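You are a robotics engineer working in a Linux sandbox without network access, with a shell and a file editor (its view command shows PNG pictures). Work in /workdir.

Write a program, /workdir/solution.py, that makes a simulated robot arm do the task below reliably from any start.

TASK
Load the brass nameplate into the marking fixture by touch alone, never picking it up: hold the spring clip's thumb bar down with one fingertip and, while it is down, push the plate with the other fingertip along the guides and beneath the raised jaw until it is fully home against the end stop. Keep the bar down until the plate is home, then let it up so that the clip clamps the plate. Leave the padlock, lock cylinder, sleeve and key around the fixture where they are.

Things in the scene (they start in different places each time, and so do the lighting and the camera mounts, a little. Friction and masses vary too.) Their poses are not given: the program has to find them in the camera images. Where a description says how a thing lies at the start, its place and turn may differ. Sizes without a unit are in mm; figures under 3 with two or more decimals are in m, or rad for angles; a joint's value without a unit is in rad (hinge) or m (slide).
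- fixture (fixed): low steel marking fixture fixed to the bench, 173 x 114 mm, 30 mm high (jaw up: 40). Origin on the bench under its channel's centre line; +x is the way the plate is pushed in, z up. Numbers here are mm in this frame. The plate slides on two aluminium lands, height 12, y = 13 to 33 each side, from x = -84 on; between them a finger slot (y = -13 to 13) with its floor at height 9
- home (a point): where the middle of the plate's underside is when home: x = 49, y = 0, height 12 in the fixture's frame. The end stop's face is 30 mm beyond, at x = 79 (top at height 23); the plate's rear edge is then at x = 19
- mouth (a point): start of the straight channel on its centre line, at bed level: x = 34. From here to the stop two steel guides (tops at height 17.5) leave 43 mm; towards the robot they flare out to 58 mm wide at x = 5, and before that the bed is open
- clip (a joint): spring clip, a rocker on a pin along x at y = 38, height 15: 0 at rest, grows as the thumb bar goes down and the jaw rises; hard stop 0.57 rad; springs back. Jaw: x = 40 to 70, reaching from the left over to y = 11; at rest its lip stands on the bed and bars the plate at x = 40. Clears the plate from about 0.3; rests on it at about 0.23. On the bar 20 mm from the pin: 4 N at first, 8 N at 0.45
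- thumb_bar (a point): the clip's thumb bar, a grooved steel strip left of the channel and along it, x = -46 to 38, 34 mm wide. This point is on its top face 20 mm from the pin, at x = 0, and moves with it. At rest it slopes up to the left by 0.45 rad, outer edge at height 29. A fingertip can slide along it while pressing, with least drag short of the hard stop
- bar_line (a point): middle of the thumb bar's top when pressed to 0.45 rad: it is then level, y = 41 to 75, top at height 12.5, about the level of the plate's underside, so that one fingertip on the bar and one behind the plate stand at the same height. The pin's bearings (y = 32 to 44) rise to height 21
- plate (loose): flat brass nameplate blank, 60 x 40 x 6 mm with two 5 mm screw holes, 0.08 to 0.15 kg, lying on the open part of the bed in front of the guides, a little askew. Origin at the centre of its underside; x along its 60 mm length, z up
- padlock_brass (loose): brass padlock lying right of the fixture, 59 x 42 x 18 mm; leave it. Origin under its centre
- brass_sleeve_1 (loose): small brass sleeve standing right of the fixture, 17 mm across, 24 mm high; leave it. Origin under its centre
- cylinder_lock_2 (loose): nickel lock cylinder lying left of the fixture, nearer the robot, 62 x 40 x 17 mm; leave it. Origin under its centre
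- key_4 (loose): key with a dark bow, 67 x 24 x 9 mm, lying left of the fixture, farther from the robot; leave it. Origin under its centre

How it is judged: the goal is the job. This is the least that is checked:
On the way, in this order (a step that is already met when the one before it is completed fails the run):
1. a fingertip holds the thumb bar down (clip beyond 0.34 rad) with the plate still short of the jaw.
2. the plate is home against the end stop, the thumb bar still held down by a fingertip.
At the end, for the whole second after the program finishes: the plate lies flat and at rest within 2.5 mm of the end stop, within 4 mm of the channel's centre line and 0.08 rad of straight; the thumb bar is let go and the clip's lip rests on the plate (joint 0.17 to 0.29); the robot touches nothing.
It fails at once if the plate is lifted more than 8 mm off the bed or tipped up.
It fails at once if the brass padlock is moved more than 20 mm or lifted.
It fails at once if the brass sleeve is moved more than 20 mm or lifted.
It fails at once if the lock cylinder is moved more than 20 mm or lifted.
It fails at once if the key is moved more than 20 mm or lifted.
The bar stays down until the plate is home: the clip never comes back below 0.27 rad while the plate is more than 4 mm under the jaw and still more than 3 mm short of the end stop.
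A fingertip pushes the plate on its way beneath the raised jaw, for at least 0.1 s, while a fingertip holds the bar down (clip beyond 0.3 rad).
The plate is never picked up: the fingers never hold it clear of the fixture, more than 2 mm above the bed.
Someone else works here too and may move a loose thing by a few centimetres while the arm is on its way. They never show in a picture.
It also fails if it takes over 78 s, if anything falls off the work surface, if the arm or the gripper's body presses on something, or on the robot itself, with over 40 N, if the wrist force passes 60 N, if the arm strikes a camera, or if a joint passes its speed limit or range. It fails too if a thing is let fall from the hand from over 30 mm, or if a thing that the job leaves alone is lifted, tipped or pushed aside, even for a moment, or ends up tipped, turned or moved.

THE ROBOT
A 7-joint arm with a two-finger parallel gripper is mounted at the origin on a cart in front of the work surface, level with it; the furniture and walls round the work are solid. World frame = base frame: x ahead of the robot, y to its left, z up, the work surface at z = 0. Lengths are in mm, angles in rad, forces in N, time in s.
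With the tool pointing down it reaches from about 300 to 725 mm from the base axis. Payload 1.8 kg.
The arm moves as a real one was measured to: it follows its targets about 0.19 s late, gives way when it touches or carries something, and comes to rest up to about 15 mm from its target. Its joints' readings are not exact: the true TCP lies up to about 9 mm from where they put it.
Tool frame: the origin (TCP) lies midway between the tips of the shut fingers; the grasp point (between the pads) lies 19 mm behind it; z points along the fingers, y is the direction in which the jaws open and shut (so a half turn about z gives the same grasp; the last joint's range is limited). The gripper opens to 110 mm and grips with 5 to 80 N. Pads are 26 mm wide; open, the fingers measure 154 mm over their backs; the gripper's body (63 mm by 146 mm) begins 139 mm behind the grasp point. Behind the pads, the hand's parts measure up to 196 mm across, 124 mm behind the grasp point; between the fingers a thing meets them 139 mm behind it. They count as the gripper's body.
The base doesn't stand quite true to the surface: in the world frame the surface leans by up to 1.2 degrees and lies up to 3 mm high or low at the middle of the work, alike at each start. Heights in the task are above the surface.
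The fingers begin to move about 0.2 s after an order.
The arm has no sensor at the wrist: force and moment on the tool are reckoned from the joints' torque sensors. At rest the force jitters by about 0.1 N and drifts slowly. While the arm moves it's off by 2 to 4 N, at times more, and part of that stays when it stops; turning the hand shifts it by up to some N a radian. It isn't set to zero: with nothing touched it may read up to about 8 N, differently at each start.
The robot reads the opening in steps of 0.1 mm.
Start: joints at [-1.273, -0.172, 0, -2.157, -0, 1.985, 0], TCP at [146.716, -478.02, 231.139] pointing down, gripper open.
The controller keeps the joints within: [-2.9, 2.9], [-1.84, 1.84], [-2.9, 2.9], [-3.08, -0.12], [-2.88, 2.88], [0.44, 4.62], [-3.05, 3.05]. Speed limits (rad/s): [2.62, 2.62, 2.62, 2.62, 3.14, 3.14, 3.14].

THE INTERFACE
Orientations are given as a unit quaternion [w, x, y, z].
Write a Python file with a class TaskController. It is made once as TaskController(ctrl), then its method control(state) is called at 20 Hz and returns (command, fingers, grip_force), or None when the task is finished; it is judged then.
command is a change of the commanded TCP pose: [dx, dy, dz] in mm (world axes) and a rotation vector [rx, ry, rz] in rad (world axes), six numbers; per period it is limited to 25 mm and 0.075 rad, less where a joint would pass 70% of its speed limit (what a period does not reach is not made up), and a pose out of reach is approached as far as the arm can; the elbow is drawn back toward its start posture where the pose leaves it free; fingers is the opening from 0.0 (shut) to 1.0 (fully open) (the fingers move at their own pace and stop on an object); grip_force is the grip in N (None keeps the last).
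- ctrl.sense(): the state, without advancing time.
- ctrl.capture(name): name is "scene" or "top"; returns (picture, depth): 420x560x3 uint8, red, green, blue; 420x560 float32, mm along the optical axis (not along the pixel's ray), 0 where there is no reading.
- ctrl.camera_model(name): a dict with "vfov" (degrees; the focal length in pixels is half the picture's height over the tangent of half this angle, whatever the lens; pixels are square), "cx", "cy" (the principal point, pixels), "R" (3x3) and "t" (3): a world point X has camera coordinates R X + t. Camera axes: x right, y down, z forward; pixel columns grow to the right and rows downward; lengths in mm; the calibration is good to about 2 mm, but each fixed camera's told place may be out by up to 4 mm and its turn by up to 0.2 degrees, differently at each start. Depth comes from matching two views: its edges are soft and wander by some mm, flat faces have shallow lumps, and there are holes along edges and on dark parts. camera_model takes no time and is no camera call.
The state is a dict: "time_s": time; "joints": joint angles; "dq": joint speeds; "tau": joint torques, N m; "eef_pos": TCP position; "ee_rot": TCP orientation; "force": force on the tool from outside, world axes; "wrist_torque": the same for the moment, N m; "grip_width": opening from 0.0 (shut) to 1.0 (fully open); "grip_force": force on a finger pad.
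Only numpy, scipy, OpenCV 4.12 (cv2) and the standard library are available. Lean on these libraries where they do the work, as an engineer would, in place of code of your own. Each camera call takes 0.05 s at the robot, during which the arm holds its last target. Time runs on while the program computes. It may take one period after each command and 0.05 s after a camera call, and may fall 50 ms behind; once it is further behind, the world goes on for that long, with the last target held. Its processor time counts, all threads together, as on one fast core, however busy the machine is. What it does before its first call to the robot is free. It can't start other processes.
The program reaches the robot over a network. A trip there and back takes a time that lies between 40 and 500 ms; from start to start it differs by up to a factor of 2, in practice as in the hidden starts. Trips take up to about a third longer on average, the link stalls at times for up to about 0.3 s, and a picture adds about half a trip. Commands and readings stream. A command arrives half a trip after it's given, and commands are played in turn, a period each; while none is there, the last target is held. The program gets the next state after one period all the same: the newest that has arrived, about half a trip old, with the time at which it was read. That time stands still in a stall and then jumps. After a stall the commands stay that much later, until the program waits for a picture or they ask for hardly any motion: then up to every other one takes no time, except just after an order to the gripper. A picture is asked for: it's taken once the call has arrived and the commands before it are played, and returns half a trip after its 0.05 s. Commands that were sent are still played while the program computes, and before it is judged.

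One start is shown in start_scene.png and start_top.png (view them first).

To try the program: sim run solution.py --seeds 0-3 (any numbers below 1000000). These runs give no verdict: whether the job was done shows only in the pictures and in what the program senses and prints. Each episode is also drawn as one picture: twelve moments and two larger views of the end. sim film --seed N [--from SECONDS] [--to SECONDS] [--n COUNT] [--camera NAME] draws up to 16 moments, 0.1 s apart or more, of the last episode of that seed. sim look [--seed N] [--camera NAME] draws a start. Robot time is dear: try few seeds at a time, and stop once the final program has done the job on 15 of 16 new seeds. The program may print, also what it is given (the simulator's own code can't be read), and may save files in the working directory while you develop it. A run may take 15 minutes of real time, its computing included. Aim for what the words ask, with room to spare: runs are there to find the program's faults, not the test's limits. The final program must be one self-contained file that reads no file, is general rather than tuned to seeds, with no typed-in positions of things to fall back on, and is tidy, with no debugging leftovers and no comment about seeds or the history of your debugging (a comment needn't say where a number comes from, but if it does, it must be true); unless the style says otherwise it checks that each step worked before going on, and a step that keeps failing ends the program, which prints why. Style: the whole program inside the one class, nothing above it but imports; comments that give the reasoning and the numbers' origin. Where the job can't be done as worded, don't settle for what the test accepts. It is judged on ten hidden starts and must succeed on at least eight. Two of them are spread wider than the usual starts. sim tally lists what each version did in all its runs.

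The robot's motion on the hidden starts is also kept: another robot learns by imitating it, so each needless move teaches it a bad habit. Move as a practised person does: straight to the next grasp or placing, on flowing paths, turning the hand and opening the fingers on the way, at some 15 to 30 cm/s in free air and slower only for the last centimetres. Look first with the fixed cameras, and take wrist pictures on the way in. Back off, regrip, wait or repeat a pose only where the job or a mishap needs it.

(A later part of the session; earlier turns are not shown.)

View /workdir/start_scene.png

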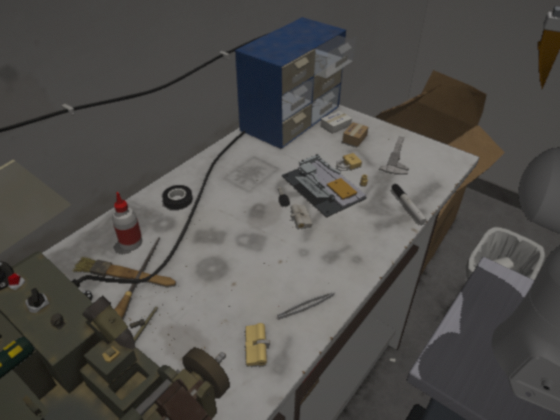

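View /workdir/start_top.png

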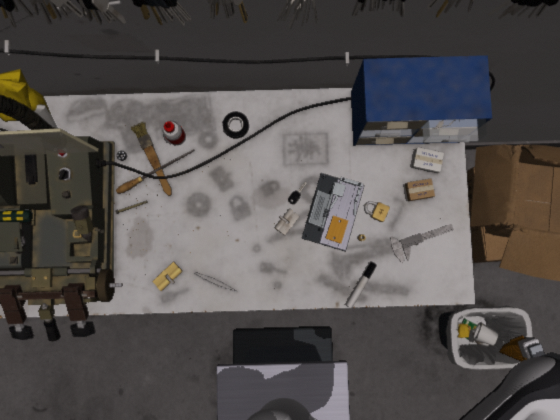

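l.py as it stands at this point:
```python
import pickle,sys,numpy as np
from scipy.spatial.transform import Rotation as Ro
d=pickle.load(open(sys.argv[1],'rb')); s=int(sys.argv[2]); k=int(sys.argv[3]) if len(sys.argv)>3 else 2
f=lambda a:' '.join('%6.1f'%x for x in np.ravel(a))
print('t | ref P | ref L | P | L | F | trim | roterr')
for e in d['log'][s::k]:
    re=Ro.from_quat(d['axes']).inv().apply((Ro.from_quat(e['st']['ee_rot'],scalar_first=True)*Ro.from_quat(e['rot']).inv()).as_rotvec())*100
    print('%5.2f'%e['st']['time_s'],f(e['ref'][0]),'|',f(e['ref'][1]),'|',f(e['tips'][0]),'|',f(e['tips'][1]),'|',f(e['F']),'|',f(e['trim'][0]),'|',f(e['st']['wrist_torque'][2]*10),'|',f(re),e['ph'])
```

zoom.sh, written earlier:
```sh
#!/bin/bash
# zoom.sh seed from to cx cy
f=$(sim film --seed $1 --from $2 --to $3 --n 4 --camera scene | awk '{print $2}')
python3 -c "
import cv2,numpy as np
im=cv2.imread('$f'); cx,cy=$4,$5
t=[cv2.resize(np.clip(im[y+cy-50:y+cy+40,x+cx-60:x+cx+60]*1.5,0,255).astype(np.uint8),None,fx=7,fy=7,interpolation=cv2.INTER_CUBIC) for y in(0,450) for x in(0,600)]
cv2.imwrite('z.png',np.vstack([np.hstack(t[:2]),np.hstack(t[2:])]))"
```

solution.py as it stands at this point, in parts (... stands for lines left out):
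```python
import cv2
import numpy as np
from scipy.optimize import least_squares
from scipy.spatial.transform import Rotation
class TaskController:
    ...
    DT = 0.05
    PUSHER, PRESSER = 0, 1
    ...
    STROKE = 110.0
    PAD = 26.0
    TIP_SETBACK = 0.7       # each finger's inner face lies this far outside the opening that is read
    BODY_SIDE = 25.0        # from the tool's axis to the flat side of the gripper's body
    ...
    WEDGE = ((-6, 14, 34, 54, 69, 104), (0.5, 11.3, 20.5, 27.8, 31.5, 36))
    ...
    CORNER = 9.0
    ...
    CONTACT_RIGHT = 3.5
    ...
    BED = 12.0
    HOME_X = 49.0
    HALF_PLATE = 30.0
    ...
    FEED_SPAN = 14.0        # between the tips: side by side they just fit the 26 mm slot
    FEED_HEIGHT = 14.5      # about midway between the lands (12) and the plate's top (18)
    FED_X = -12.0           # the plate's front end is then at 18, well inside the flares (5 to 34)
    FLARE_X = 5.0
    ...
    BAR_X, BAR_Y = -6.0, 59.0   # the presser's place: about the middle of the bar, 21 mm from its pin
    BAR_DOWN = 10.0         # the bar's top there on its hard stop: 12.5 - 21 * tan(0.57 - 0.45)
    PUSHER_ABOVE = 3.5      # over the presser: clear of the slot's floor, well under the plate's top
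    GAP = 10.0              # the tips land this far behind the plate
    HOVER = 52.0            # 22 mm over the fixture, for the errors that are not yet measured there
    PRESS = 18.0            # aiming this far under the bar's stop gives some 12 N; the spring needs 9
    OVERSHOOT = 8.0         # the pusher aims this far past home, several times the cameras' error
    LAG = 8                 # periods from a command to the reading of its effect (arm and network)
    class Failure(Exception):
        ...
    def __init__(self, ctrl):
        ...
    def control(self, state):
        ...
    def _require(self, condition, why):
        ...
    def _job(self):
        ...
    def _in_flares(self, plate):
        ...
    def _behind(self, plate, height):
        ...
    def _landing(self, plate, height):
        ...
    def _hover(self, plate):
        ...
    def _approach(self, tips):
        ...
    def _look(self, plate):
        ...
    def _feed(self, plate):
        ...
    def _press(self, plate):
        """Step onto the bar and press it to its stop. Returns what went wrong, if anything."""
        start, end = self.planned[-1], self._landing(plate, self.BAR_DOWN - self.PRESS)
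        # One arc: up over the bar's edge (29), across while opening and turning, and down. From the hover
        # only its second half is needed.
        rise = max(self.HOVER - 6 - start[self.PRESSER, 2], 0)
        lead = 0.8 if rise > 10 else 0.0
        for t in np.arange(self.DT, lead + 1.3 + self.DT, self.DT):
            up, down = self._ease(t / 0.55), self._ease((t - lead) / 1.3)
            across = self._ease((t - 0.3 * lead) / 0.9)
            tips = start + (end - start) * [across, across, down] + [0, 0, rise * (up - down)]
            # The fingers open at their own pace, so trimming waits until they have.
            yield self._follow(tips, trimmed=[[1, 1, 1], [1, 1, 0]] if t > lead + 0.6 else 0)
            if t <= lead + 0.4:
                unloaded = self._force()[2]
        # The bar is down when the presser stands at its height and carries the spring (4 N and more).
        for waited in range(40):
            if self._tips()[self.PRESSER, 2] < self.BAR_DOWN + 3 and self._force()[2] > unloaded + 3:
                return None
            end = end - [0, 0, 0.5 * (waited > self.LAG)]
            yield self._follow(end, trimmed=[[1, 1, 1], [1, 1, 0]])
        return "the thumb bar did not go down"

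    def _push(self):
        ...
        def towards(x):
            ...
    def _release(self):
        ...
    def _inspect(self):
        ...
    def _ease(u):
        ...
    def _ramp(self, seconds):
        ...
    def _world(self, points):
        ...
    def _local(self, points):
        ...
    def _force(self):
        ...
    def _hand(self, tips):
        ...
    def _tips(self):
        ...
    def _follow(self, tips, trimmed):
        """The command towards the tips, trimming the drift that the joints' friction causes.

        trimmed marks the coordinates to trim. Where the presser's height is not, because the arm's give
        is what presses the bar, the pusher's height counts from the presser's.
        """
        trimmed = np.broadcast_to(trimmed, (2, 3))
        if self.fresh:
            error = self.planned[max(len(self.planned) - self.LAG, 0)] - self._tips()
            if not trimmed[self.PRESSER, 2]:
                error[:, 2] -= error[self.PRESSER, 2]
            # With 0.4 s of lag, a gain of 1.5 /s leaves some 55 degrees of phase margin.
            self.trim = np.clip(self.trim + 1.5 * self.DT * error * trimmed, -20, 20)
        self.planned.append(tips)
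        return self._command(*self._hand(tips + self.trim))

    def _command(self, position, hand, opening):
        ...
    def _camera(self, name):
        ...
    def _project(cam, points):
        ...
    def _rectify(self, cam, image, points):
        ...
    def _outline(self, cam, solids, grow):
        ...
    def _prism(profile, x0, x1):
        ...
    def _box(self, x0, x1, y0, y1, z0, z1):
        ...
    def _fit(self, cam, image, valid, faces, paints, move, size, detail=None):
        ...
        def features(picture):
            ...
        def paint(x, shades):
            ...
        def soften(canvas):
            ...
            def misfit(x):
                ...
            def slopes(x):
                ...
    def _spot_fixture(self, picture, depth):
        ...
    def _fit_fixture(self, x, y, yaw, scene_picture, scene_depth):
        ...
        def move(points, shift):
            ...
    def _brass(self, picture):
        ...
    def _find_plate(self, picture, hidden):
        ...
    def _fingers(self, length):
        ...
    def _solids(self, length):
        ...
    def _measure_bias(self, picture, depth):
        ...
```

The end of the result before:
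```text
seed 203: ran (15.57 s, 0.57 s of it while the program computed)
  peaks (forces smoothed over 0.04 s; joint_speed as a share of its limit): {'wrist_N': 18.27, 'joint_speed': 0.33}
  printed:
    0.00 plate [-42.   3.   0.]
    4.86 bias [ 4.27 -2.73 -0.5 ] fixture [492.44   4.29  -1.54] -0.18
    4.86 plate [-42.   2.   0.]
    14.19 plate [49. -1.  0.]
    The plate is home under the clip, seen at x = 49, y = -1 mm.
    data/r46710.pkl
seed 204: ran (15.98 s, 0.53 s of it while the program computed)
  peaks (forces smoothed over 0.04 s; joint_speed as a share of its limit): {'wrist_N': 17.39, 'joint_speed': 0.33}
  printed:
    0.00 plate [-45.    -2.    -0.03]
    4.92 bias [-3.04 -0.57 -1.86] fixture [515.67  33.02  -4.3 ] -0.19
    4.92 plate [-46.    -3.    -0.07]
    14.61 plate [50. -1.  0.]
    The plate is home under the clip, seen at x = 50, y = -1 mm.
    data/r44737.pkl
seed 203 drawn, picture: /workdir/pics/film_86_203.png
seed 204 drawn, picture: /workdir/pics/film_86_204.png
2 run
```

```bash
cd /workdir && python3 l.py data/r44737.pkl 68 2 2>/dev/null| head -82 | cut -c1-175
```

```bash
cd /workdir && cat zoom.sh; sim film --seed 204 --from 6 --to 12.5 --n 16
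```

```text
t | ref P | ref L | P | L | F | trim | roterr
 4.97  -97.4   -7.3   51.6 |  -89.6    4.2   51.5 |  -97.8   -7.1   51.9 |  -89.7    4.3   51.8 |   -0.2    0.5   -0.1 |    5.6   -1.7   -1.7 |   -0.6 |    0.6    1.4   -4.1 _
 5.07  -96.2   -7.5   49.7 |  -89.2    4.3   49.6 |  -97.9   -6.9   51.9 |  -89.7    4.5   51.8 |   -0.2    0.4    0.1 |    5.6   -1.8   -1.7 |   -0.4 |    0.6    1.5  -10.0 _
 5.17  -94.4   -7.7   46.2 |  -88.6    4.4   46.2 |  -97.9   -6.8   51.9 |  -89.7    4.6   51.8 |   -0.1    0.3    0.0 |    5.6   -1.8   -1.7 |   -0.4 |    0.6    1.7  -18.9 _
 5.27  -92.3   -8.0   41.6 |  -87.8    4.6   41.5 |  -97.7   -7.1   51.9 |  -89.6    4.4   51.9 |   -0.5    0.1    0.0 |    5.6   -1.8   -1.7 |   -0.2 |    0.5    1.9  -28.9 _
 5.36  -90.2   -8.3   36.2 |  -87.1    4.7   36.2 |  -97.0   -7.8   51.7 |  -89.3    3.8   51.7 |   -0.9   -0.9    0.0 |    5.5   -1.8   -1.7 |    0.5 |    0.4    1.8  -37.3 _
 5.45  -88.2   -8.6   30.7 |  -86.4    4.8   30.6 |  -95.8   -8.5   50.8 |  -88.8    3.4   50.8 |    0.1    1.1   -1.1 |    5.5   -1.7   -1.7 |   -1.5 |    0.3    1.6  -42.4 _
 5.55  -86.6   -8.8   25.3 |  -85.9    4.9   25.3 |  -94.4   -9.1   48.6 |  -88.4    3.1   48.6 |   -0.4   -0.2   -1.3 |    5.4   -1.5   -1.7 |   -0.2 |    0.1    1.4  -42.3 _
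 5.64  -85.7   -9.0   20.6 |  -85.6    5.0   20.6 |  -93.2   -9.5   45.3 |  -88.3    3.0   45.3 |    0.3    0.5   -0.5 |    5.5   -1.2   -1.7 |   -0.4 |   -0.0    1.3  -38.3 _
 5.77  -85.5   -9.0   16.9 |  -85.5    5.0   16.9 |  -91.3   -9.6   39.2 |  -88.1    3.4   39.2 |    0.8    0.2   -0.8 |    5.7   -1.0   -1.7 |    0.4 |   -0.1    1.2  -26.5 _
 5.86  -85.5   -9.0   14.8 |  -85.5    5.0   14.8 |  -89.6   -9.3   34.0 |  -87.5    4.0   34.1 |   -0.4    0.8   -1.2 |    5.9   -0.9   -1.7 |   -0.9 |   -0.1    1.1  -18.6 _
 5.95  -85.5   -9.0   14.5 |  -85.5    5.0   14.5 |  -88.2   -9.0   28.9 |  -86.9    4.7   28.9 |    0.8    0.4   -0.3 |    6.1   -0.9   -1.7 |    0.2 |    0.0    1.1  -12.4 _
 6.06  -85.5   -9.0   14.5 |  -85.5    5.0   14.5 |  -86.9   -8.6   23.2 |  -86.4    5.4   23.3 |    0.2    0.2    0.1 |    6.3   -0.9   -1.7 |    0.0 |    0.2    1.1   -7.4 _
 6.17  -85.3   -9.0   14.5 |  -85.3    5.0   14.5 |  -86.3   -8.2   18.5 |  -86.1    5.8   18.6 |    0.1    0.1   -1.8 |    6.4   -1.0   -1.7 |    0.0 |    0.3    1.2   -5.0 _
 6.27  -83.6   -8.9   14.5 |  -83.6    5.1   14.5 |  -86.1   -8.3   15.6 |  -86.0    5.9   15.7 |    1.5    0.4   -1.3 |    6.4   -1.1   -1.7 |    0.8 |    0.4    1.3   -3.8 _
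 6.37  -80.6   -8.8   14.5 |  -80.6    5.2   14.5 |  -85.8   -8.4   14.4 |  -85.9    5.8   14.5 |    0.5    0.4   -1.4 |    6.4   -1.2   -1.7 |   -0.1 |    0.4    1.4   -3.0 _
 6.46  -76.6   -8.6   14.5 |  -76.6    5.4   14.5 |  -85.2   -8.4   14.3 |  -85.4    5.8   14.4 |    0.4    1.0   -1.4 |    6.4   -1.3   -1.7 |   -0.4 |    0.5    1.4   -2.5 _
 6.56  -71.7   -8.4   14.5 |  -71.7    5.6   14.5 |  -84.4   -8.4   14.6 |  -84.6    5.7   14.7 |    0.2    0.9   -1.6 |    6.4   -1.4   -1.7 |   -0.5 |    0.6    1.3   -2.2 _
 6.67  -66.5   -8.1   14.5 |  -66.5    5.9   14.5 |  -82.8   -8.4   15.2 |  -83.0    5.7   15.3 |    0.3    0.6   -1.7 |    6.4   -1.5   -1.7 |   -0.1 |    0.8    1.1   -2.0 _
 6.77  -61.0   -7.9   14.5 |  -61.0    6.1   14.5 |  -80.1   -8.4   15.7 |  -80.3    5.8   15.8 |    0.3    1.5   -2.4 |    6.4   -1.6   -1.9 |   -0.7 |    0.9    0.8   -2.0 _
 6.87  -55.8   -7.6   14.5 |  -55.8    6.4   14.5 |  -76.1   -8.3   16.0 |  -76.3    5.9   16.1 |   -2.2   -0.4   -3.0 |    6.4   -1.6   -2.1 |   -0.7 |    1.0    0.4   -2.0 _
 6.93  -50.9   -7.4   14.5 |  -50.9    6.6   14.5 |  -73.2   -8.1   15.9 |  -73.4    5.9   16.0 |   -1.7   -1.1   -2.4 |    6.4   -1.6   -2.3 |   -0.1 |    1.1    0.3   -1.9 _
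 7.05  -46.9   -7.2   14.5 |  -46.9    6.8   14.5 |  -67.8   -7.8   15.5 |  -68.0    6.2   15.6 |   -3.2   -1.6    2.0 |    6.4   -1.7   -2.5 |    0.6 |    1.2   -0.0   -1.9 _
 7.15  -43.9   -7.1   14.5 |  -43.9    6.9   14.5 |  -63.1   -7.5   15.6 |  -63.4    6.6   15.7 |   -3.5   -0.9    1.3 |    6.4   -1.8   -2.6 |   -0.1 |    1.3   -0.3   -1.8 _
 7.27  -42.2   -7.0   14.5 |  -42.2    7.0   14.5 |  -56.2   -6.9   15.6 |  -56.5    7.1   15.7 |   -2.7   -1.1    0.3 |    6.4   -1.9   -2.8 |    0.1 |    1.5   -0.7   -1.7 _
 7.36  -42.0   -7.0   15.2 |  -42.0    7.0   15.2 |  -51.8   -6.6   15.5 |  -52.1    7.4   15.6 |   -3.4   -1.5    2.1 |    6.4   -1.9   -2.9 |    0.5 |    1.5   -0.7   -1.7 _
 7.46  -42.0   -7.0   20.3 |  -42.0    7.0   20.3 |  -48.0   -6.4   15.6 |  -48.3    7.7   15.7 |   -2.9   -1.7    1.6 |    6.4   -1.9   -2.9 |    0.8 |    1.4   -0.5   -1.7 _
 7.56  -42.0   -7.0   28.1 |  -42.0    7.0   28.1 |  -44.6   -6.1   15.5 |  -44.8    7.9   15.6 |   -2.2   -1.3    1.4 |    6.4   -1.9   -2.9 |    1.3 |    1.3   -0.5   -1.5 _
 7.65  -42.5   -6.6   36.5 |  -40.5    9.1   36.5 |  -43.3   -6.0   15.5 |  -43.6    8.0   15.5 |   -3.2   -1.8    2.7 |    6.4   -1.9   -2.9 |    1.2 |    1.1   -0.5   11.6 _
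 7.76  -43.8   -5.5   43.3 |  -37.0   14.2   43.3 |  -42.1   -5.9   15.8 |  -42.4    8.1   15.8 |   -1.9   -1.5    0.1 |    6.4   -1.9   -2.9 |    1.0 |    0.7   -1.3   32.8 _
 7.86  -45.6   -4.0   46.0 |  -32.1   21.3   46.0 |  -39.5   -5.7   16.9 |  -39.8    8.4   17.0 |   -0.1   -0.4   -2.4 |    6.4   -1.9   -2.9 |    0.6 |    0.1   -2.7   49.4 _
 7.95  -47.6   -2.3   46.0 |  -26.4   29.5   46.0 |  -36.9   -5.9   19.3 |  -37.1    8.1   19.4 |    0.4   -0.2   -3.5 |    6.4   -1.9   -2.9 |    1.3 |   -0.6   -4.0   59.4 _
 8.07  -49.8   -0.5   46.0 |  -20.4   38.2   46.0 |  -33.7   -7.5   24.3 |  -32.8    7.0   24.2 |    0.0   -0.7   -3.0 |    6.4   -1.9   -2.9 |    0.7 |   -1.9   -4.7   57.8 _
 8.14  -51.8    1.3   45.8 |  -14.8   46.3   45.8 |  -31.3   -7.8   28.6 |  -28.8    8.5   28.6 |    0.5   -0.4   -2.6 |    6.4   -1.9   -2.9 |    0.6 |   -2.7   -5.6   53.0 _
 8.25  -53.5    2.7   44.1 |  -10.1   53.0   44.0 |  -29.2   -7.5   34.5 |  -22.8   13.6   34.5 |    0.2   -1.3   -1.3 |    6.4   -1.9   -2.9 |    0.9 |   -3.0   -6.1   41.3 _
 8.37  -54.6    3.6   41.1 |   -7.0   57.5   40.8 |  -30.0   -7.1   37.9 |  -17.1   21.7   38.0 |    0.1   -0.9   -1.8 |    6.4   -1.9   -2.9 |    0.5 |   -2.6   -6.1   30.0 _
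 8.47  -55.0    3.9   37.0 |   -6.0   59.0   36.4 |  -33.0   -6.5   39.5 |  -13.4   29.9   39.8 |    0.9   -1.8   -2.1 |    6.4   -1.9   -2.9 |    2.0 |   -1.9   -5.7   22.8 _
 8.57  -55.0    3.9   32.0 |   -6.0   59.0   31.1 |  -36.6   -5.6   40.9 |  -10.0   38.2   41.3 |    0.6   -1.4   -2.9 |    6.4   -1.9   -2.9 |    1.7 |   -0.9   -5.2   17.6 _
 8.66  -55.0    3.9   26.5 |   -6.0   59.0   25.2 |  -39.2   -4.8   41.2 |   -6.7   45.3   41.8 |    0.0   -2.0   -2.1 |    6.4   -1.9   -2.9 |    2.1 |   -0.1   -4.9   14.6 _
 8.77  -55.0    3.9   20.7 |   -6.0   59.0   19.0 |  -41.4   -4.3   39.5 |   -3.0   51.9   40.1 |    0.6    0.1   -0.8 |    4.4   -0.7   -2.8 |    0.0 |    0.6   -4.9   14.1 _
 8.87  -55.0    3.9   15.0 |   -6.0   59.0   12.8 |  -43.0   -4.3   36.0 |   -1.8   55.0   36.3 |   -0.0    0.3   -0.2 |    2.5    0.5   -2.6 |   -0.3 |    1.0   -4.8   15.0 _
 8.97  -55.0    3.9    9.5 |   -6.0   59.0    6.9 |  -44.6   -4.1   31.3 |   -2.6   55.9   31.1 |    1.5    0.7   -0.1 |    0.9    1.7   -2.5 |   -0.4 |    1.2   -4.5   16.3 _
 9.06  -55.0    3.9    4.5 |   -6.0   59.0    1.6 |  -46.4   -3.8   26.5 |   -4.0   56.1   25.8 |    1.3    0.6    2.4 |   -0.5    2.9   -2.4 |   -1.4 |    1.4   -4.0   17.5 _
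 9.15  -55.0    3.9    0.4 |   -6.0   59.0   -2.8 |  -46.7   -2.6   23.7 |   -3.7   57.1   22.6 |   -0.2   -0.7    3.3 |   -1.7    3.9   -2.3 |    1.8 |    1.6   -3.8   18.1 _
 9.27  -55.0    3.9   -2.6 |   -6.0   59.0   -6.0 |  -48.4   -1.8   20.9 |   -3.9   57.7   19.3 |    1.2   -0.2    4.6 |   -2.8    4.8   -2.2 |    0.0 |    1.4   -3.4   17.7 _
 9.35  -55.0    3.9   -4.3 |   -6.0   59.0   -7.8 |  -49.5   -1.2   19.2 |   -4.0   57.9   17.2 |    1.3   -0.8    6.1 |   -3.6    5.6   -2.1 |    0.4 |    1.3   -3.2   17.5 _
 9.46  -55.0    3.9   -4.5 |   -6.0   59.0   -8.0 |  -50.7   -0.5   16.8 |   -4.1   57.9   14.3 |    1.9   -1.7    6.9 |   -4.3    6.3   -2.1 |    1.1 |    1.1   -2.6   16.6 _
 9.55  -54.8    3.9   -4.5 |   -4.1   57.8   -8.0 |  -51.6   -0.2   14.7 |   -4.1   57.8   11.8 |    1.5   -2.4    7.6 |   -6.5    8.1   -2.0 |    2.0 |    0.7   -2.3   18.6 _
 9.65  -53.7    3.9   -4.5 |   -4.1   57.8   -8.0 |  -52.1    0.3   13.6 |   -3.6   57.7   10.5 |   -0.4   -2.7   13.6 |   -6.5    8.7   -2.0 |    3.8 |    0.8   -2.0   16.8 _
 9.77  -51.5    3.9   -4.5 |   -4.1   57.8   -8.0 |  -52.5    1.0   13.8 |   -3.4   57.9   10.5 |   -2.4   -3.5   14.9 |   -6.5    9.1   -1.9 |    4.9 |    1.2   -1.7   14.1 _
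 9.86  -48.3    3.9   -4.5 |   -4.1   57.8   -8.0 |  -52.9    1.6   13.8 |   -3.3   58.0   10.5 |   -3.0   -4.3   14.7 |   -6.5    9.5   -1.9 |    6.4 |    1.6   -1.4   10.6 _
 9.94  -44.4    3.9   -4.5 |   -4.1   57.8   -8.0 |  -53.7    2.5   13.8 |   -3.2   58.0   10.4 |   -4.6   -5.0   14.1 |   -6.5    9.7   -1.9 |    7.3 |    2.3   -0.9    5.1 _
10.06  -39.8    3.8   -4.5 |   -4.1   57.8   -8.0 |  -54.2    2.9   13.9 |   -3.3   58.0   10.3 |   -4.9   -5.3   14.3 |   -6.5    9.9   -1.9 |    7.4 |    3.0   -0.4   -0.7 _
10.14  -34.6    3.7   -4.5 |   -4.1   57.8   -8.0 |  -53.7    3.9   13.9 |   -3.7   58.1   10.4 |   -2.9   -5.5   13.6 |   -6.5    9.9   -1.9 |    5.9 |    3.8   -0.0   -7.1 _
10.27  -29.1    3.7   -4.5 |   -4.1   57.8   -8.0 |  -51.9    5.8   14.3 |   -3.8   58.4   10.9 |   -2.0   -5.4   10.5 |   -6.5    9.7   -1.9 |    4.6 |    4.6    0.3  -14.6 _
10.32  -23.2    3.6   -4.5 |   -4.1   57.8   -8.0 |  -50.4    6.3   14.2 |   -3.6   58.4   10.9 |   -2.8   -4.7   10.9 |   -6.5    9.4   -1.9 |    4.2 |    5.2    0.8  -23.3 _
10.32  -17.1    3.5   -4.5 |   -4.1   57.8   -8.0 |  -50.4    6.3   14.2 |   -3.6   58.4   10.9 |   -2.8   -4.7   10.9 |   -6.5    9.4   -1.9 |    4.2 |    6.0    1.6  -33.8 _
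10.57  -10.9    3.5   -4.5 |   -4.1   57.8   -8.0 |  -39.5    7.8   14.3 |   -3.2   58.3   11.0 |   -2.5   -4.4   11.4 |   -6.5    8.8   -1.8 |    4.0 |    4.8    0.9  -34.6 _
10.65   -4.8    3.5   -4.5 |   -4.1   57.8   -8.0 |  -36.4    9.0   14.3 |   -3.1   58.3   10.9 |   -2.6   -3.6   13.2 |   -6.5    8.1   -1.8 |    3.2 |    4.7    1.8  -44.1 _
10.76    1.1    3.5   -4.5 |   -4.1   57.8   -8.0 |  -34.0    8.4   14.6 |   -3.0   58.1   11.0 |   -1.7   -2.8   11.6 |   -6.5    7.3   -1.8 |    2.1 |    4.4    2.8  -52.3 _
10.86    6.6    3.5   -4.5 |   -4.1   57.8   -8.0 |  -29.5    7.8   14.7 |   -2.8   58.0   11.1 |   -0.2   -3.0   11.7 |   -6.5    6.6   -1.8 |    2.9 |    3.7    3.3  -56.6 _
10.97   11.8    3.5   -4.5 |   -4.1   57.8   -8.0 |  -23.1    8.2   14.9 |   -2.5   58.2   11.1 |   -2.3   -4.0   11.6 |   -6.5    6.0   -1.9 |    2.7 |    2.4    3.4  -56.7 _
11.07   16.4    3.5   -4.5 |   -4.1   57.8   -8.0 |  -16.5    9.1   15.1 |   -2.0   58.7   11.2 |   -1.7   -3.1   12.0 |   -6.5    5.2   -1.9 |    2.1 |    1.1    3.1  -54.2 _
11.16   20.3    3.5   -4.5 |   -4.1   57.8   -8.0 |  -10.7    9.7   15.4 |   -1.7   59.2   11.3 |   -1.2   -1.6   11.5 |   -6.5    4.3   -2.0 |   -0.1 |   -0.2    2.8  -50.1 _
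11.26   23.5    3.5   -4.5 |   -4.1   57.8   -8.0 |   -4.8   10.2   15.9 |   -1.7   59.8   11.6 |   -0.4   -1.3    8.0 |   -6.5    3.3   -2.1 |   -1.1 |   -1.4    2.4  -43.0 _
11.36   25.7    3.5   -4.5 |   -4.1   57.8   -8.0 |    1.1   10.7   16.0 |   -1.5   60.4   11.5 |   -0.6   -0.6   10.5 |   -6.5    2.2   -2.2 |   -1.1 |   -2.3    1.7  -34.4 _
11.46   26.8    3.5   -4.5 |   -4.1   57.8   -8.0 |    5.2   10.9   16.2 |   -2.4   60.9   11.6 |   -3.2   -1.0    9.8 |   -6.5    1.1   -2.4 |   -6.4 |   -2.9    1.4  -25.5 _
11.55   27.0    3.5   -4.5 |   -4.1   57.8   -8.0 |    7.4   10.7   15.9 |   -4.1   61.0   11.3 |   -4.2   -1.7   15.5 |   -6.5    0.0   -2.6 |   -8.4 |   -3.3    1.5  -17.6 _
11.66   27.0    3.5   -4.5 |   -4.1   57.8   -8.0 |   10.1   10.0   15.9 |   -5.7   61.1   11.3 |   -3.3    0.2   14.3 |   -6.5   -1.0   -2.8 |   -8.5 |   -3.4    1.7   -9.6 _
11.76   27.0    3.5   -4.5 |   -4.1   57.8   -8.0 |   13.1    9.3   15.9 |   -6.2   61.2   11.4 |   -3.9   -2.8   13.5 |   -6.5   -1.9   -2.9 |   -7.7 |   -3.3    1.4   -3.4 _
11.87   27.0    3.5   -4.5 |   -4.1   57.8   -8.0 |   16.2    8.5   16.0 |   -6.4   61.6   11.5 |   -1.9   -0.2   14.5 |   -6.5   -2.7   -3.1 |   -5.6 |   -3.1    1.1    1.8 _
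11.96   27.0    3.5   -4.5 |   -4.1   57.8   -8.0 |   18.5    7.8   15.9 |   -6.1   61.7   11.5 |   -3.0   -1.2   13.5 |   -6.5   -3.3   -3.2 |   -5.1 |   -3.0    0.9    4.7 _
12.03   27.0    3.5   -4.5 |   -4.1   57.8   -8.0 |   19.7    7.2   15.9 |   -6.1   61.8   11.5 |   -4.1    0.0   14.5 |   -6.5   -3.9   -3.3 |   -6.2 |   -3.0    0.9    6.5 _
12.16   27.0    3.5   -4.5 |   -4.1   57.8   -8.0 |   20.2    6.5   15.9 |   -6.6   62.1   11.5 |   -4.6    0.7   15.0 |   -6.5   -4.4   -3.5 |   -7.3 |   -3.1    0.8    7.4 _
12.24   26.8    3.5   -4.5 |   -4.2   57.8   -8.0 |   20.4    5.9   15.9 |   -6.7   62.2   11.5 |   -4.5    1.3   15.1 |   -6.5   -4.6   -3.5 |   -7.5 |   -3.2    0.8    7.7 _
12.36   25.3    3.5   -4.5 |   -4.8   57.8   -8.0 |   20.6    5.0   15.9 |   -6.8   62.1   11.4 |   -4.1    1.3   15.7 |   -6.5   -4.6   -3.5 |   -7.3 |   -3.1    0.9    8.7 _
12.46   23.0    3.5   -4.0 |   -5.6   57.8   -7.5 |   20.6    4.2   15.8 |   -6.8   62.2   11.5 |   -4.1    1.7   15.4 |   -6.5   -4.6   -3.5 |   -7.0 |   -2.8    1.0   10.4 _
12.56   20.7    3.5   -0.0 |   -6.5   57.8   -3.5 |   20.6    3.7   15.7 |   -6.9   62.3   11.6 |   -3.9    1.3   15.5 |   -6.5   -4.6   -3.5 |   -6.3 |   -2.4    1.2   12.2 _
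12.67   19.2    3.5    7.3 |   -7.1   57.8    3.8 |   20.5    3.4   15.6 |   -7.2   62.5   11.6 |   -4.8    2.1   15.6 |   -6.5   -4.6   -3.5 |   -6.2 |   -2.1    1.2   13.4 _
12.76   19.0    3.5   17.5 |   -7.2   57.8   14.0 |   20.3    3.3   15.5 |   -7.5   62.8   11.6 |   -4.7    1.8   15.4 |   -6.5   -4.6   -3.5 |   -5.7 |   -1.9    1.3   13.6 _
12.86   19.0    3.5   29.9 |   -7.2   57.8   26.4 |   20.2    3.3   15.4 |   -7.6   63.0   11.6 |   -4.3    1.4   15.3 |   -6.5   -4.6   -3.5 |   -4.5 |   -1.8    1.3   13.3 _
12.95   19.0    3.5   43.9 |   -7.2   57.8   40.4 |   20.0    3.4   15.4 |   -7.4   63.0   11.7 |   -4.0    1.5   14.6 |   -6.5   -4.6   -3.5 |   -3.8 |   -1.6    1.2   12.9 _
```

```text
#!/bin/bash
# zoom.sh seed from to cx cy
f=$(sim film --seed $1 --from $2 --to $3 --n 4 --camera scene | awk '{print $2}')
python3 -c "
import cv2,numpy as np
im=cv2.imread('$f'); cx,cy=$4,$5
t=[cv2.resize(np.clip(im[y+cy-50:y+cy+40,x+cx-60:x+cx+60]*1.5,0,255).astype(np.uint8),None,fx=7,fy=7,interpolation=cv2.INTER_CUBIC) for y in(0,450) for x in(0,600)]
cv2.imwrite('z.png',np.vstack([np.hstack(t[:2]),np.hstack(t[2:])]))"
picture: /workdir/pics/part_37_204.png
```

```bash
cd /workdir && python3 - <<'E'
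s=open('solution.py').read()
s=s.replace('''                error[:, 2] -= error[self.PRESSER, 2]
''','''                error[:, 2] -= error[self.PRESSER, 2]
            # The opening and the free hand's turn come out true by themselves, only late, so what is
            # trimmed for both tips is trimmed by their mean.
            error = np.where(trimmed.all(0), error.mean(0), error)
''')
s=s.replace('''            tips = start + (end - start) * [across, across, down] + [0, 0, rise * (up - down)]
            # The fingers open at their own pace, so trimming waits until they have.
            yield self._follow(tips, trimmed=[[1, 1, 1], [1, 1, 0]] if t > lead + 0.6 else 0)
''','''            # The arc leans back by 1 in 5, so that the tips leave the plate before they pass its top.
            tips = start + (end - start) * [across, across, down] + np.array([-0.2, 0, 1]) * rise * (up - down)
            yield self._follow(tips, trimmed=[[1, 1, t > lead + 0.6], [1, 1, 0]])
''')
open('solution.py','w').write(s)
E
cat > sm2.py <<'E'
import pickle,sys,numpy as np
np.set_printoptions(precision=1,suppress=True,linewidth=200)
for fn in sys.argv[1:]:
    d=pickle.load(open(fn,'rb')); L=d['log']; print(fn)
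    g=lambda p:[e for e in L if e['ph'].startswith(p)]
    f=g('_feed'); p=g('_press'); s=g('_push')
    if f:
        fp=f+p[:10]; T=np.array([e['tips'].mean(0) for e in fp]); x0=T[len(f)//2:,0].min()
        m=T[:,0]>x0+3; m[:len(f)//2]=False
        print(' feed land',T[len(f)//2+T[len(f)//2:,0].argmin()],'ref',f[21]['ref'].mean(0),'z range',T[m,2].min().round(1),T[m,2].max().round(1),'end',T[-1],'minFx',round(min(e['F'][0] for e in fp)-f[0]['F'][0],1),'dur',len(f)*.05)
    if p:
        P=np.array([e['tips'] for e in p+s[:10]]); top=P[:,0,2].argmax()
        i=np.argmax(P[:top+1,0,2]>19); j=top+np.argmax(P[top:,0,2]<19)
        print(' hop leave',P[i].mean(0),'apex',P[top,0,2].round(1),'pusher@19',P[j,0],'presser min z over bearing', [round(z,0) for x,y,z in P[:,1] if 25<y<48][::3],'planted',P[len(p)-1,1],'dur',round(len(p)*.05,2))
    if s:
        S=np.array([e['tips'] for e in s]); xs=[-40,-30,-20,-10,0,10,17]
        k=[np.argmax(S[:,0,0]>x) for x in xs]
        print(' push y',S[k,0,1],'z',S[k,0,2],'Lz',S[10:,1,2].min().round(1),S[10:,1,2].max().round(1),'L drift',S[-1,1]-S[0,1],'endx',S[-1,0,0].round(1),'dur',round(len(s)*.05,2))
E
python3 sm2.py data/r44737.pkl data/r46710.pkl; cat solution.py wrap.txt > dev.py; sim run dev.py --seeds 204,205,7 | tee o.txt; python3 sm2.py $(grep -o 'data/r.*pkl' o.txt)
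```

```text
data/r44737.pkl
 feed land [-86.4  -1.4  20.9] ref [-85.5  -2.   14.5] z range 15.2 16.3 end [-40.9   1.3  16.3] minFx -3.2 dur 2.45
 hop leave [-37.    1.1  19.3] apex 41.2 pusher@19 [-50.   -1.   18.3] presser min z over bearing [np.float64(40.0), np.float64(42.0)] planted [-4.1 57.9 13.6] dur 2.2
 push y [ 7.8  7.8  8.6  9.9 10.7 10.   8.2] z [14.3 14.7 15.  15.5 16.  15.9 15.9] Lz 10.3 11.6 L drift [-2.6  4.4 -0.3] endx 20.4 dur 2.7
data/r46710.pkl
 feed land [-82.5   3.8  17.1] ref [-82.    3.   14.5] z range 13.0 16.1 end [-37.9   1.5  13.2] minFx -2.0 dur 2.35
 hop leave [-34.6   0.1  19.3] apex 41.2 pusher@19 [-51.5  -0.3  18.1] presser min z over bearing [np.float64(40.0), np.float64(41.0)] planted [-5.7 58.  13.7] dur 2.2
 push y [ 9.2  9.3  9.6 10.6 11.1  9.4  8.1] z [13.2 13.5 13.7 14.5 14.8 14.5 14.6] Lz 9.3 10.4 L drift [-2.1  3.4 -1.8] endx 19.1 dur 2.5
seed 204: ran (15.62 s, 0.53 s of it while the program computed)
  peaks (forces smoothed over 0.04 s; joint_speed as a share of its limit): {'wrist_N': 22.73, 'joint_speed': 0.33}
  printed:
    0.00 plate [-45.    -2.    -0.03]
    4.92 bias [-3.04 -0.57 -1.86] fixture [515.67  33.02  -4.3 ] -0.19
    4.92 plate [-46.    -3.    -0.07]
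    14.23 plate [49.    0.   -0.07]
    The plate is home under the clip, seen at x = 49, y = 0 mm.
    data/r44737.pkl
seed 205: ran (14.72 s, 0.56 s of it while the program computed)
  peaks (forces smoothed over 0.04 s; joint_speed as a share of its limit): {'wrist_N': 21.42, 'joint_speed': 0.33}
  printed:
    0.00 plate [-41.    -3.    -0.07]
    4.59 bias [-1.26  1.87  2.09] fixture [547.47 -24.79   1.41] -0.21
    4.59 plate [-42.    -3.    -0.07]
    13.37 plate [48.  2.  0.]
    The plate is home under the clip, seen at x = 48, y = 2 mm.
    data/r48531.pkl
seed 7: ran (15.57 s, 0.56 s of it while the program computed)
  peaks (forces smoothed over 0.04 s; joint_speed as a share of its limit): {'wrist_N': 20.85, 'joint_speed': 0.34}
  printed:
    0.00 plate [-41.     2.     0.03]
    5.17 bias [-3.79 -0.5  -3.38] fixture [529.37 108.49  -3.55] -0.19
    5.17 plate [-42.     2.     0.03]
    14.19 plate [50.    0.   -0.03]
    The plate is home under the clip, seen at x = 50, y = 0 mm.
    data/r42568.pkl
seed 7 drawn, picture: /workdir/pics/film_89_7.png
seed 204 drawn, picture: /workdir/pics/film_89_204.png
seed 205 drawn, picture: /workdir/pics/film_89_205.png
3 run
data/r44737.pkl
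 feed land [-86.2  -1.2  18.5] ref [-85.5  -2.   14.5] z range 15.2 16.3 end [-41.8   1.   16.3] minFx -3.6 dur 2.5
 hop leave [-36.7  -0.6  20.7] apex 39.0 pusher@19 [-62.    3.8  18. ] presser min z over bearing [np.float64(39.0), np.float64(40.0)] planted [-18.3  63.1  13.7] dur 2.1
 push y [3.9 4.6 4.3 4.9 5.3 4.7 3.5] z [14.2 14.2 14.5 14.6 14.5 14.5 14.5] Lz 10.0 11.4 L drift [-0.8  2.9 -1.3] endx 19.8 dur 2.4
data/r48531.pkl
 feed land [-83.3  -1.7  21.8] ref [-82.1  -3.   14.5] z range 15.3 16.8 end [-41.7  -0.2  16.8] minFx -5.5 dur 2.3000000000000003
 hop leave [-38.5  -0.6  19.2] apex 39.5 pusher@19 [-62.9   2.   18. ] presser min z over bearing [np.float64(39.0), np.float64(40.0)] planted [-19.   62.8  10.8] dur 2.1
 push y [2.9 3.2 3.7 4.2 4.4 2.7 1.1] z [11.7 12.  12.1 12.1 12.  12.1 12.1] Lz 7.6 9.4 L drift [-1.1  0.5 -0.4] endx 19.6 dur 2.25
data/r42568.pkl
 feed land [-83.5   2.6  22.4] ref [-81.5   2.   14.5] z range 14.2 16.1 end [-38.8   2.4  14.6] minFx -4.7 dur 2.35
 hop leave [-36.5   0.9  20.3] apex 39.4 pusher@19 [-64.    3.7  17.2] presser min z over bearing [np.float64(39.0), np.float64(40.0)] planted [-20.2  61.6  11.4] dur 2.1
 push y [7.2 6.4 5.7 5.2 5.1 4.8 3.6] z [12.8 12.6 12.8 12.8 12.8 12.8 12.7] Lz 8.6 10.0 L drift [ 2.2  5.1 -0.4] endx 19.6 dur 2.2
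```

```bash
cd /workdir && python3 l.py data/r48531.pkl 100 2 2>/dev/null| head -40 | cut -c1-185
```

```text
t | ref P | ref L | P | L | F | trim | roterr
 6.41  -56.6   -8.1   14.5 |  -56.6    5.9   14.5 |  -74.6  -10.3   16.0 |  -74.6    3.9   16.1 |    0.9    0.7   -2.3 |    6.2   -2.2   -2.0 |   -2.0 |    0.3    0.5   -1.7 _feed
 6.49  -51.6   -7.7   14.5 |  -51.6    6.3   14.5 |  -70.6   -9.9   16.2 |  -70.6    4.3   16.3 |   -0.1   -0.3   -2.2 |    6.2   -2.2   -2.3 |   -1.1 |    0.4    0.2   -1.8 _feed
 6.60  -47.3   -7.4   14.5 |  -47.3    6.6   14.5 |  -65.6   -9.3   15.6 |  -65.6    4.8   15.8 |   -1.4   -0.6   -0.0 |    6.2   -2.1   -2.5 |   -0.2 |    0.5   -0.1   -1.8 _feed
 6.70  -44.0   -7.2   14.5 |  -44.0    6.8   14.5 |  -61.7   -9.0   15.4 |  -61.6    5.2   15.5 |   -2.5    0.3    0.6 |    6.2   -2.1   -2.6 |   -1.5 |    0.5   -0.2   -1.9 _feed
 6.79  -42.2   -7.0   14.5 |  -42.2    7.0   14.5 |  -57.7   -8.5   15.7 |  -57.6    5.6   15.8 |   -1.2    0.3   -0.9 |    6.2   -2.0   -2.8 |   -1.8 |    0.5   -0.3   -1.9 _feed
 6.90  -42.1   -7.0   15.2 |  -42.1    7.0   15.2 |  -51.3   -7.7   15.6 |  -51.3    6.4   15.8 |   -1.5    0.3    0.2 |    6.2   -2.0   -2.9 |   -1.3 |    0.6   -0.7   -1.9 _press
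 7.00  -43.2   -7.0   20.3 |  -43.2    7.0   20.3 |  -47.6   -7.4   15.5 |  -47.6    6.7   15.6 |   -2.3    0.6    1.1 |    6.2   -2.0   -2.9 |   -1.5 |    0.6   -0.5   -1.9 _press
 7.10  -44.7   -7.0   28.1 |  -44.7    7.0   28.1 |  -45.3   -7.3   15.5 |  -45.3    6.8   15.6 |   -3.0    0.7    1.2 |    6.3   -2.0   -2.9 |   -1.2 |    0.6   -0.2   -1.7 _press
 7.21  -46.9   -6.6   36.5 |  -44.9    9.1   36.5 |  -43.8   -7.3   15.5 |  -43.7    6.9   15.6 |   -3.3    0.7    1.6 |    6.5   -2.0   -2.9 |   -0.7 |    0.5   -0.4   11.1 _press
 7.30  -49.5   -5.6   43.3 |  -42.8   14.2   43.3 |  -42.7   -7.3   16.2 |  -42.7    6.9   16.3 |   -1.8    1.2   -2.5 |    6.7   -1.9   -2.9 |   -1.1 |    0.3   -1.2   31.6 _press
 7.40  -51.9   -4.3   46.0 |  -38.4   21.3   46.0 |  -40.0   -7.2   17.8 |  -40.0    6.9   17.9 |   -0.3    1.0   -3.0 |    6.4   -1.9   -2.9 |   -1.4 |   -0.1   -2.7   47.5 _press
 7.51  -53.9   -2.7   46.0 |  -32.7   29.5   46.0 |  -37.7   -8.0   21.0 |  -37.2    6.3   21.0 |   -0.7   -0.5   -3.1 |    5.4   -1.8   -2.9 |    1.8 |   -0.9   -3.8   53.6 _press
 7.58  -56.1   -1.1   46.0 |  -26.7   38.2   46.0 |  -36.1   -8.1   24.8 |  -34.4    7.0   24.8 |    2.3    1.7   -2.8 |    4.0   -1.6   -2.9 |   -4.4 |   -1.7   -4.8   52.5 _press
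 7.70  -58.1    0.4   45.8 |  -21.1   46.3   45.8 |  -35.0   -8.0   32.0 |  -30.0   10.9   32.1 |    2.7   -1.7   -2.6 |    2.0   -1.2   -2.9 |   -1.7 |   -2.3   -5.5   41.7 _press
 7.81  -59.6    1.7   44.1 |  -16.2   53.0   44.0 |  -36.2   -7.8   36.7 |  -25.8   17.8   36.9 |    1.5   -1.6   -3.4 |   -0.1   -0.7   -2.9 |   -1.1 |   -2.5   -5.8   31.3 _press
 7.90  -60.3    2.6   41.1 |  -12.7   57.5   40.8 |  -38.9   -6.9   38.3 |  -22.7   25.2   38.6 |    1.9   -1.6   -0.3 |   -2.1   -0.0   -2.9 |   -1.9 |   -2.2   -5.7   24.4 _press
 8.01  -60.2    2.8   37.0 |  -11.2   59.0   36.4 |  -43.9   -5.6   39.1 |  -20.0   34.9   39.6 |    1.1   -1.4   -1.6 |   -3.6    0.6   -2.9 |   -0.9 |   -1.5   -5.1   18.1 _press
 8.10  -59.6    2.8   32.0 |  -10.6   59.0   31.1 |  -48.6   -4.3   39.5 |  -18.3   42.9   40.0 |    2.9   -0.2   -1.9 |   -4.7    1.2   -2.9 |   -4.3 |   -0.6   -4.6   14.4 _press
 8.20  -58.9    2.8   26.5 |   -9.9   59.0   25.2 |  -53.0   -3.2   39.1 |  -16.6   50.5   39.7 |    2.0   -0.7   -1.5 |   -5.2    1.8   -2.9 |   -2.9 |    0.1   -4.3   11.8 _press
 8.31  -58.1    2.8   20.7 |   -9.1   59.0   19.0 |  -57.0   -2.5   37.0 |  -15.9   56.3   37.5 |    2.3   -1.9   -1.7 |   -5.4    2.3   -2.8 |   -2.9 |    0.8   -4.1   10.4 _press
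 8.41  -57.4    2.8   15.0 |   -8.4   59.0   12.8 |  -59.9   -1.8   33.5 |  -17.2   58.6   33.5 |    2.2   -0.6   -1.4 |   -5.1    2.7   -2.7 |   -3.1 |    1.2   -3.7    9.9 _press
 8.51  -56.7    2.8    9.5 |   -7.7   59.0    6.9 |  -62.3   -0.9   29.0 |  -19.1   59.7   28.5 |    1.9   -0.4   -1.3 |   -4.3    3.0   -2.6 |   -2.8 |    1.6   -3.1    9.6 _press
 8.60  -56.1    2.8    4.5 |   -7.1   59.0    1.6 |  -63.5    0.0   24.6 |  -20.2   60.6   23.8 |    3.2   -0.3    1.8 |   -3.3    3.1   -2.5 |   -5.1 |    1.9   -2.7    9.4 _press
 8.70  -55.6    2.8    0.4 |   -6.6   59.0   -2.8 |  -63.0    1.3   21.4 |  -19.6   61.9   20.3 |    0.5   -1.0    3.0 |   -2.2    3.1   -2.4 |   -1.6 |    2.3   -2.6    9.3 _press
 8.80  -55.2    2.8   -2.6 |   -6.2   59.0   -6.0 |  -62.9    2.0   18.0 |  -19.4   62.5   16.6 |    0.2   -0.7    4.4 |   -0.9    2.9   -2.3 |   -1.3 |    2.5   -2.3    9.1 _press
 8.90  -55.0    2.8   -4.3 |   -6.0   59.0   -7.8 |  -62.7    2.4   14.5 |  -19.2   62.8   12.8 |   -0.9   -2.8    6.3 |    0.3    2.7   -2.2 |    0.7 |    2.6   -2.0    8.9 _press
 8.98  -54.8    2.8   -4.5 |  -18.8   62.8   -8.0 |  -62.5    2.5   11.5 |  -18.8   62.8    9.5 |   -0.9   -2.9    7.2 |   13.8   -1.2   -2.1 |    0.1 |    4.2   -0.0   -9.0 _push
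 9.10  -53.7    2.8   -4.5 |  -18.8   62.8   -8.0 |  -62.3    2.4   10.0 |  -18.5   62.7    7.7 |   -2.8   -3.9   11.1 |   13.8   -1.2   -1.9 |    2.1 |    4.4    0.7  -10.5 _push
 9.19  -51.5    2.8   -4.5 |  -18.8   62.8   -8.0 |  -62.0    2.5   10.4 |  -18.2   62.8    7.9 |   -3.5   -3.6    9.9 |   13.8   -1.1   -1.8 |    3.0 |    4.8    1.3  -13.4 _push
 9.31  -48.3    2.9   -4.5 |  -18.8   62.8   -8.0 |  -60.8    1.2   10.9 |  -18.1   62.2    7.9 |   -4.4   -2.3    9.8 |   13.8   -0.9   -1.7 |    3.1 |    4.7    2.1  -15.6 _push
 9.40  -44.4    2.9   -4.5 |  -18.8   62.8   -8.0 |  -57.5    2.5   11.1 |  -17.9   62.2    7.8 |   -4.5   -2.1    9.8 |   13.8   -0.8   -1.7 |    3.3 |    4.5    2.7  -18.5 _push
 9.50  -39.8    3.0   -4.5 |  -18.8   62.8   -8.0 |  -54.7    3.3   11.2 |  -17.8   62.4    7.6 |   -5.2   -1.6    9.7 |   13.8   -0.8   -1.7 |    3.7 |    4.1    3.4  -22.5 _push
 9.58  -34.6    3.1   -4.5 |  -18.8   62.8   -8.0 |  -52.5    3.1   11.6 |  -17.7   62.2    7.8 |   -5.0   -1.2    9.3 |   13.8   -0.9   -1.7 |    2.8 |    4.0    4.1  -27.8 _push
 9.70  -29.1    3.2   -4.5 |  -18.8   62.8   -8.0 |  -48.7    2.9   11.6 |  -17.6   62.2    7.8 |   -5.1   -0.5    9.3 |   13.8   -0.9   -1.8 |    2.2 |    3.6    4.7  -32.0 _push
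 9.79  -23.2    3.4   -4.5 |  -18.8   62.8   -8.0 |  -44.8    2.9   11.7 |  -17.4   62.1    7.9 |   -4.3   -1.1   10.0 |   13.8   -0.9   -1.8 |    1.2 |    3.2    5.2  -36.8 _push
 9.90  -17.1    3.5   -4.5 |  -18.8   62.8   -8.0 |  -39.6    2.9   11.7 |  -17.1   62.3    7.9 |   -5.6   -1.3   10.9 |   13.8   -0.9   -1.9 |    2.7 |    2.6    5.5  -39.9 _push
10.00  -10.9    3.5   -4.5 |  -18.8   62.8   -8.0 |  -34.5    3.0   11.8 |  -17.1   62.4    8.0 |   -4.6   -0.3    9.2 |   13.8   -0.9   -1.9 |    0.3 |    1.8    5.9  -42.5 _push
10.09   -4.8    3.5   -4.5 |  -18.8   62.8   -8.0 |  -29.2    3.2   12.0 |  -16.9   62.5    8.2 |   -4.2    0.9    8.6 |   13.8   -0.9   -1.9 |   -0.5 |    1.0    6.3  -44.5 _push
10.20    1.1    3.5   -4.5 |  -18.8   62.8   -8.0 |  -22.7    3.5   12.1 |  -16.6   62.8    8.4 |   -2.5    1.7    7.9 |   13.8   -0.9   -2.0 |   -2.5 |    0.0    6.6  -43.4 _push
```

```bash
cd /workdir && python3 - <<'E'
s=open('solution.py').read()
s=s.replace('''            yield self._follow(tips, trimmed=[[1, 1, t > lead + 0.6], [1, 1, 0]])
''','''            # While the hand turns, the lagging wrist swings the tips fore and aft; that passes untrimmed.
            turned = t > lead + 0.7
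            yield self._follow(tips, trimmed=[[turned, 1, turned], [turned, 1, 0]])
''')
open('solution.py','w').write(s)
E
sed -i 's/\[round(z,0) for x,y,z in P\[:,1\] if 25<y<48\]\[::3\]/min([z for x,y,z in P[:,1] if 25<y<48] or [0]).__round__()/' sm2.py
cat solution.py wrap.txt > dev.py; sim run dev.py --seeds 205,207,3,106 | tee o.txt; python3 sm2.py $(grep -o 'data/r.*pkl' o.txt)
```

```text
seed 205: ran (29.72 s, 0.56 s of it while the program computed)
  peaks (forces smoothed over 0.04 s; joint_speed as a share of its limit): {'wrist_N': 20.03, 'joint_speed': 0.33}
  printed:
    0.00 plate [-41.    -3.    -0.07]
    4.59 bias [-1.26  1.87  2.09] fixture [547.47 -24.79   1.41] -0.21
    4.59 plate [-42.    -3.    -0.07]
    13.81 plate [23.    3.   -0.21]
    The plate is at x = 23, y = 3 mm, not home: the plate jammed on its way
    15.23 bias [-1.37  0.21  2.81] fixture [547.47 -24.79   1.41] -0.21
    15.23 plate [23.    5.   -0.21]
    20.88 plate [23.    3.   -0.17]
    The plate is at x = 23, y = 3 mm, not home: the plate jammed on its way
    22.20 bias [-0.61  1.83  5.37] fixture [547.47 -24.79   1.41] -0.21
    22.20 plate [23.    3.   -0.17]
    28.37 plate [25.    3.   -0.17]
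    The plate is at x = 25, y = 3 mm, not home: the plate jammed on its way
    Stopped: the plate would not go home in three strokes
    data/r48531.pkl
seed 207: ran (16.2 s, 0.57 s of it while the program computed)
  peaks (forces smoothed over 0.04 s; joint_speed as a share of its limit): {'wrist_N': 20.15, 'joint_speed': 0.33}
  printed:
    0.00 plate [-34.    -2.    -0.03]
    4.48 bias [-2.1  -4.31  4.16] fixture [592.64 -27.77  -0.67] 0.04
    4.48 plate [-35.  -2.   0.]
    13.55 plate [31.    0.   -0.14]
    The plate is at x = 31, y = 0 mm, not home: the plate jammed on its way
    Stopped: the hand is not to be seen in the scene picture
    data/r72101.pkl
seed 3: ran (14.4 s, 0.55 s of it while the program computed)
  peaks (forces smoothed over 0.04 s; joint_speed as a share of its limit): {'wrist_N': 22.2, 'joint_speed': 0.33}
  printed:
    0.00 plate [-44.    -1.    -0.07]
    4.06 bias [1.33 0.76 1.78] fixture [505.99 -66.54  -1.87] 0.06
    4.06 plate [-45.     0.    -0.07]
    13.03 plate [49.    1.   -0.03]
    The plate is home under the clip, seen at x = 49, y = 1 mm.
    data/r69497.pkl
seed 106: ran (14.73 s, 0.54 s of it while the program computed)
  peaks (forces smoothed over 0.04 s; joint_speed as a share of its limit): {'wrist_N': 19.85, 'joint_speed': 0.33}
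  printed:
    0.00 plate [-34.    -3.    -0.07]
    4.38 bias [0.71 3.62 4.93] fixture [ 554.1  -132.36   -0.02] -0.02
    4.38 plate [-34.  -4.   0.]
    13.35 plate [49.  0.  0.]
    The plate is home under the clip, seen at x = 49, y = 0 mm.
    data/r66984.pkl
seed 3 drawn, picture: /workdir/pics/film_93_3.png
seed 106 drawn, picture: /workdir/pics/film_93_106.png
seed 205 drawn, picture: /workdir/pics/film_93_205.png
seed 207 drawn, picture: /workdir/pics/film_93_207.png
4 run
data/r48531.pkl
 feed land [-83.3  -1.7  21.8] ref [-82.1  -3.   14.5] z range 15.3 16.8 end [-41.7  -0.2  16.8] minFx -5.5 dur 2.3000000000000003
 hop leave [-38.6  -0.6  19.2] apex 56.0 pusher@19 [-14.1   2.6  18.6] presser min z over bearing 39 planted [-5.  55.7 13.1] dur 5.3
 push y [0.  1.6 4.1 5.9 2.6 2.6 2.6] z [11.9 12.3 13.  13.4 12.3 12.3 12.3] Lz 7.7 13.3 L drift [-18.4  -7.3   1.6] endx -23.6 dur 6.9
data/r72101.pkl
 feed land [-76.3   1.   25.9] ref [-74.5  -2.   14.5] z range 15.1 16.7 end [-38.9  -4.   16.3] minFx -4.9 dur 2.1
 hop leave [-37.3  -1.7  20.4] apex 42.8 pusher@19 [-52.1   1.6  17.4] presser min z over bearing 40 planted [-8.1 63.7 12.6] dur 2.1
 push y [-2.1  0.5  2.8  5.4  1.2  1.4  1.4] z [15.2 16.2 16.5 16.6 16.3 13.2 13.2] Lz 11.3 12.8 L drift [-13.8  -3.7   0.4] endx -16.3 dur 2.75
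data/r69497.pkl
 feed land [-82.2  -1.2  15.1] ref [-85.1  -1.   14.5] z range 14.9 15.9 end [-42.9  -1.1  15.8] minFx -3.9 dur 2.45
 hop leave [-41.8  -2.7  19.9] apex 41.8 pusher@19 [-56.3   3.9  18.7] presser min z over bearing 40 planted [-12.5  64.2  13.8] dur 2.1
 push y [0.6 1.9 3.8 5.3 5.  2.4 0.9] z [15.1 15.5 15.6 15.2 15.1 15.3 15.4] Lz 10.7 12.4 L drift [-5.  -3.5 -0.5] endx 19.3 dur 2.3
data/r66984.pkl
 feed land [-72.6  -3.9  14.1] ref [-75.1  -3.   14.5] z range 14.2 16.2 end [-40.1  -4.5  14.7] minFx -3.3 dur 2.3000000000000003
 hop leave [-38.6  -2.9  19.4] apex 43.0 pusher@19 [-54.4   4.9  18.4] presser min z over bearing 40 planted [-10.5  67.2  13.6] dur 2.15
 push y [-3.3 -1.2  0.9  2.5  5.3  5.   5.2] z [15.  15.3 15.3 14.9 14.6 14.7 14.7] Lz 10.0 11.7 L drift [-4.7  0.3 -0.4] endx 19.2 dur 2.3
```

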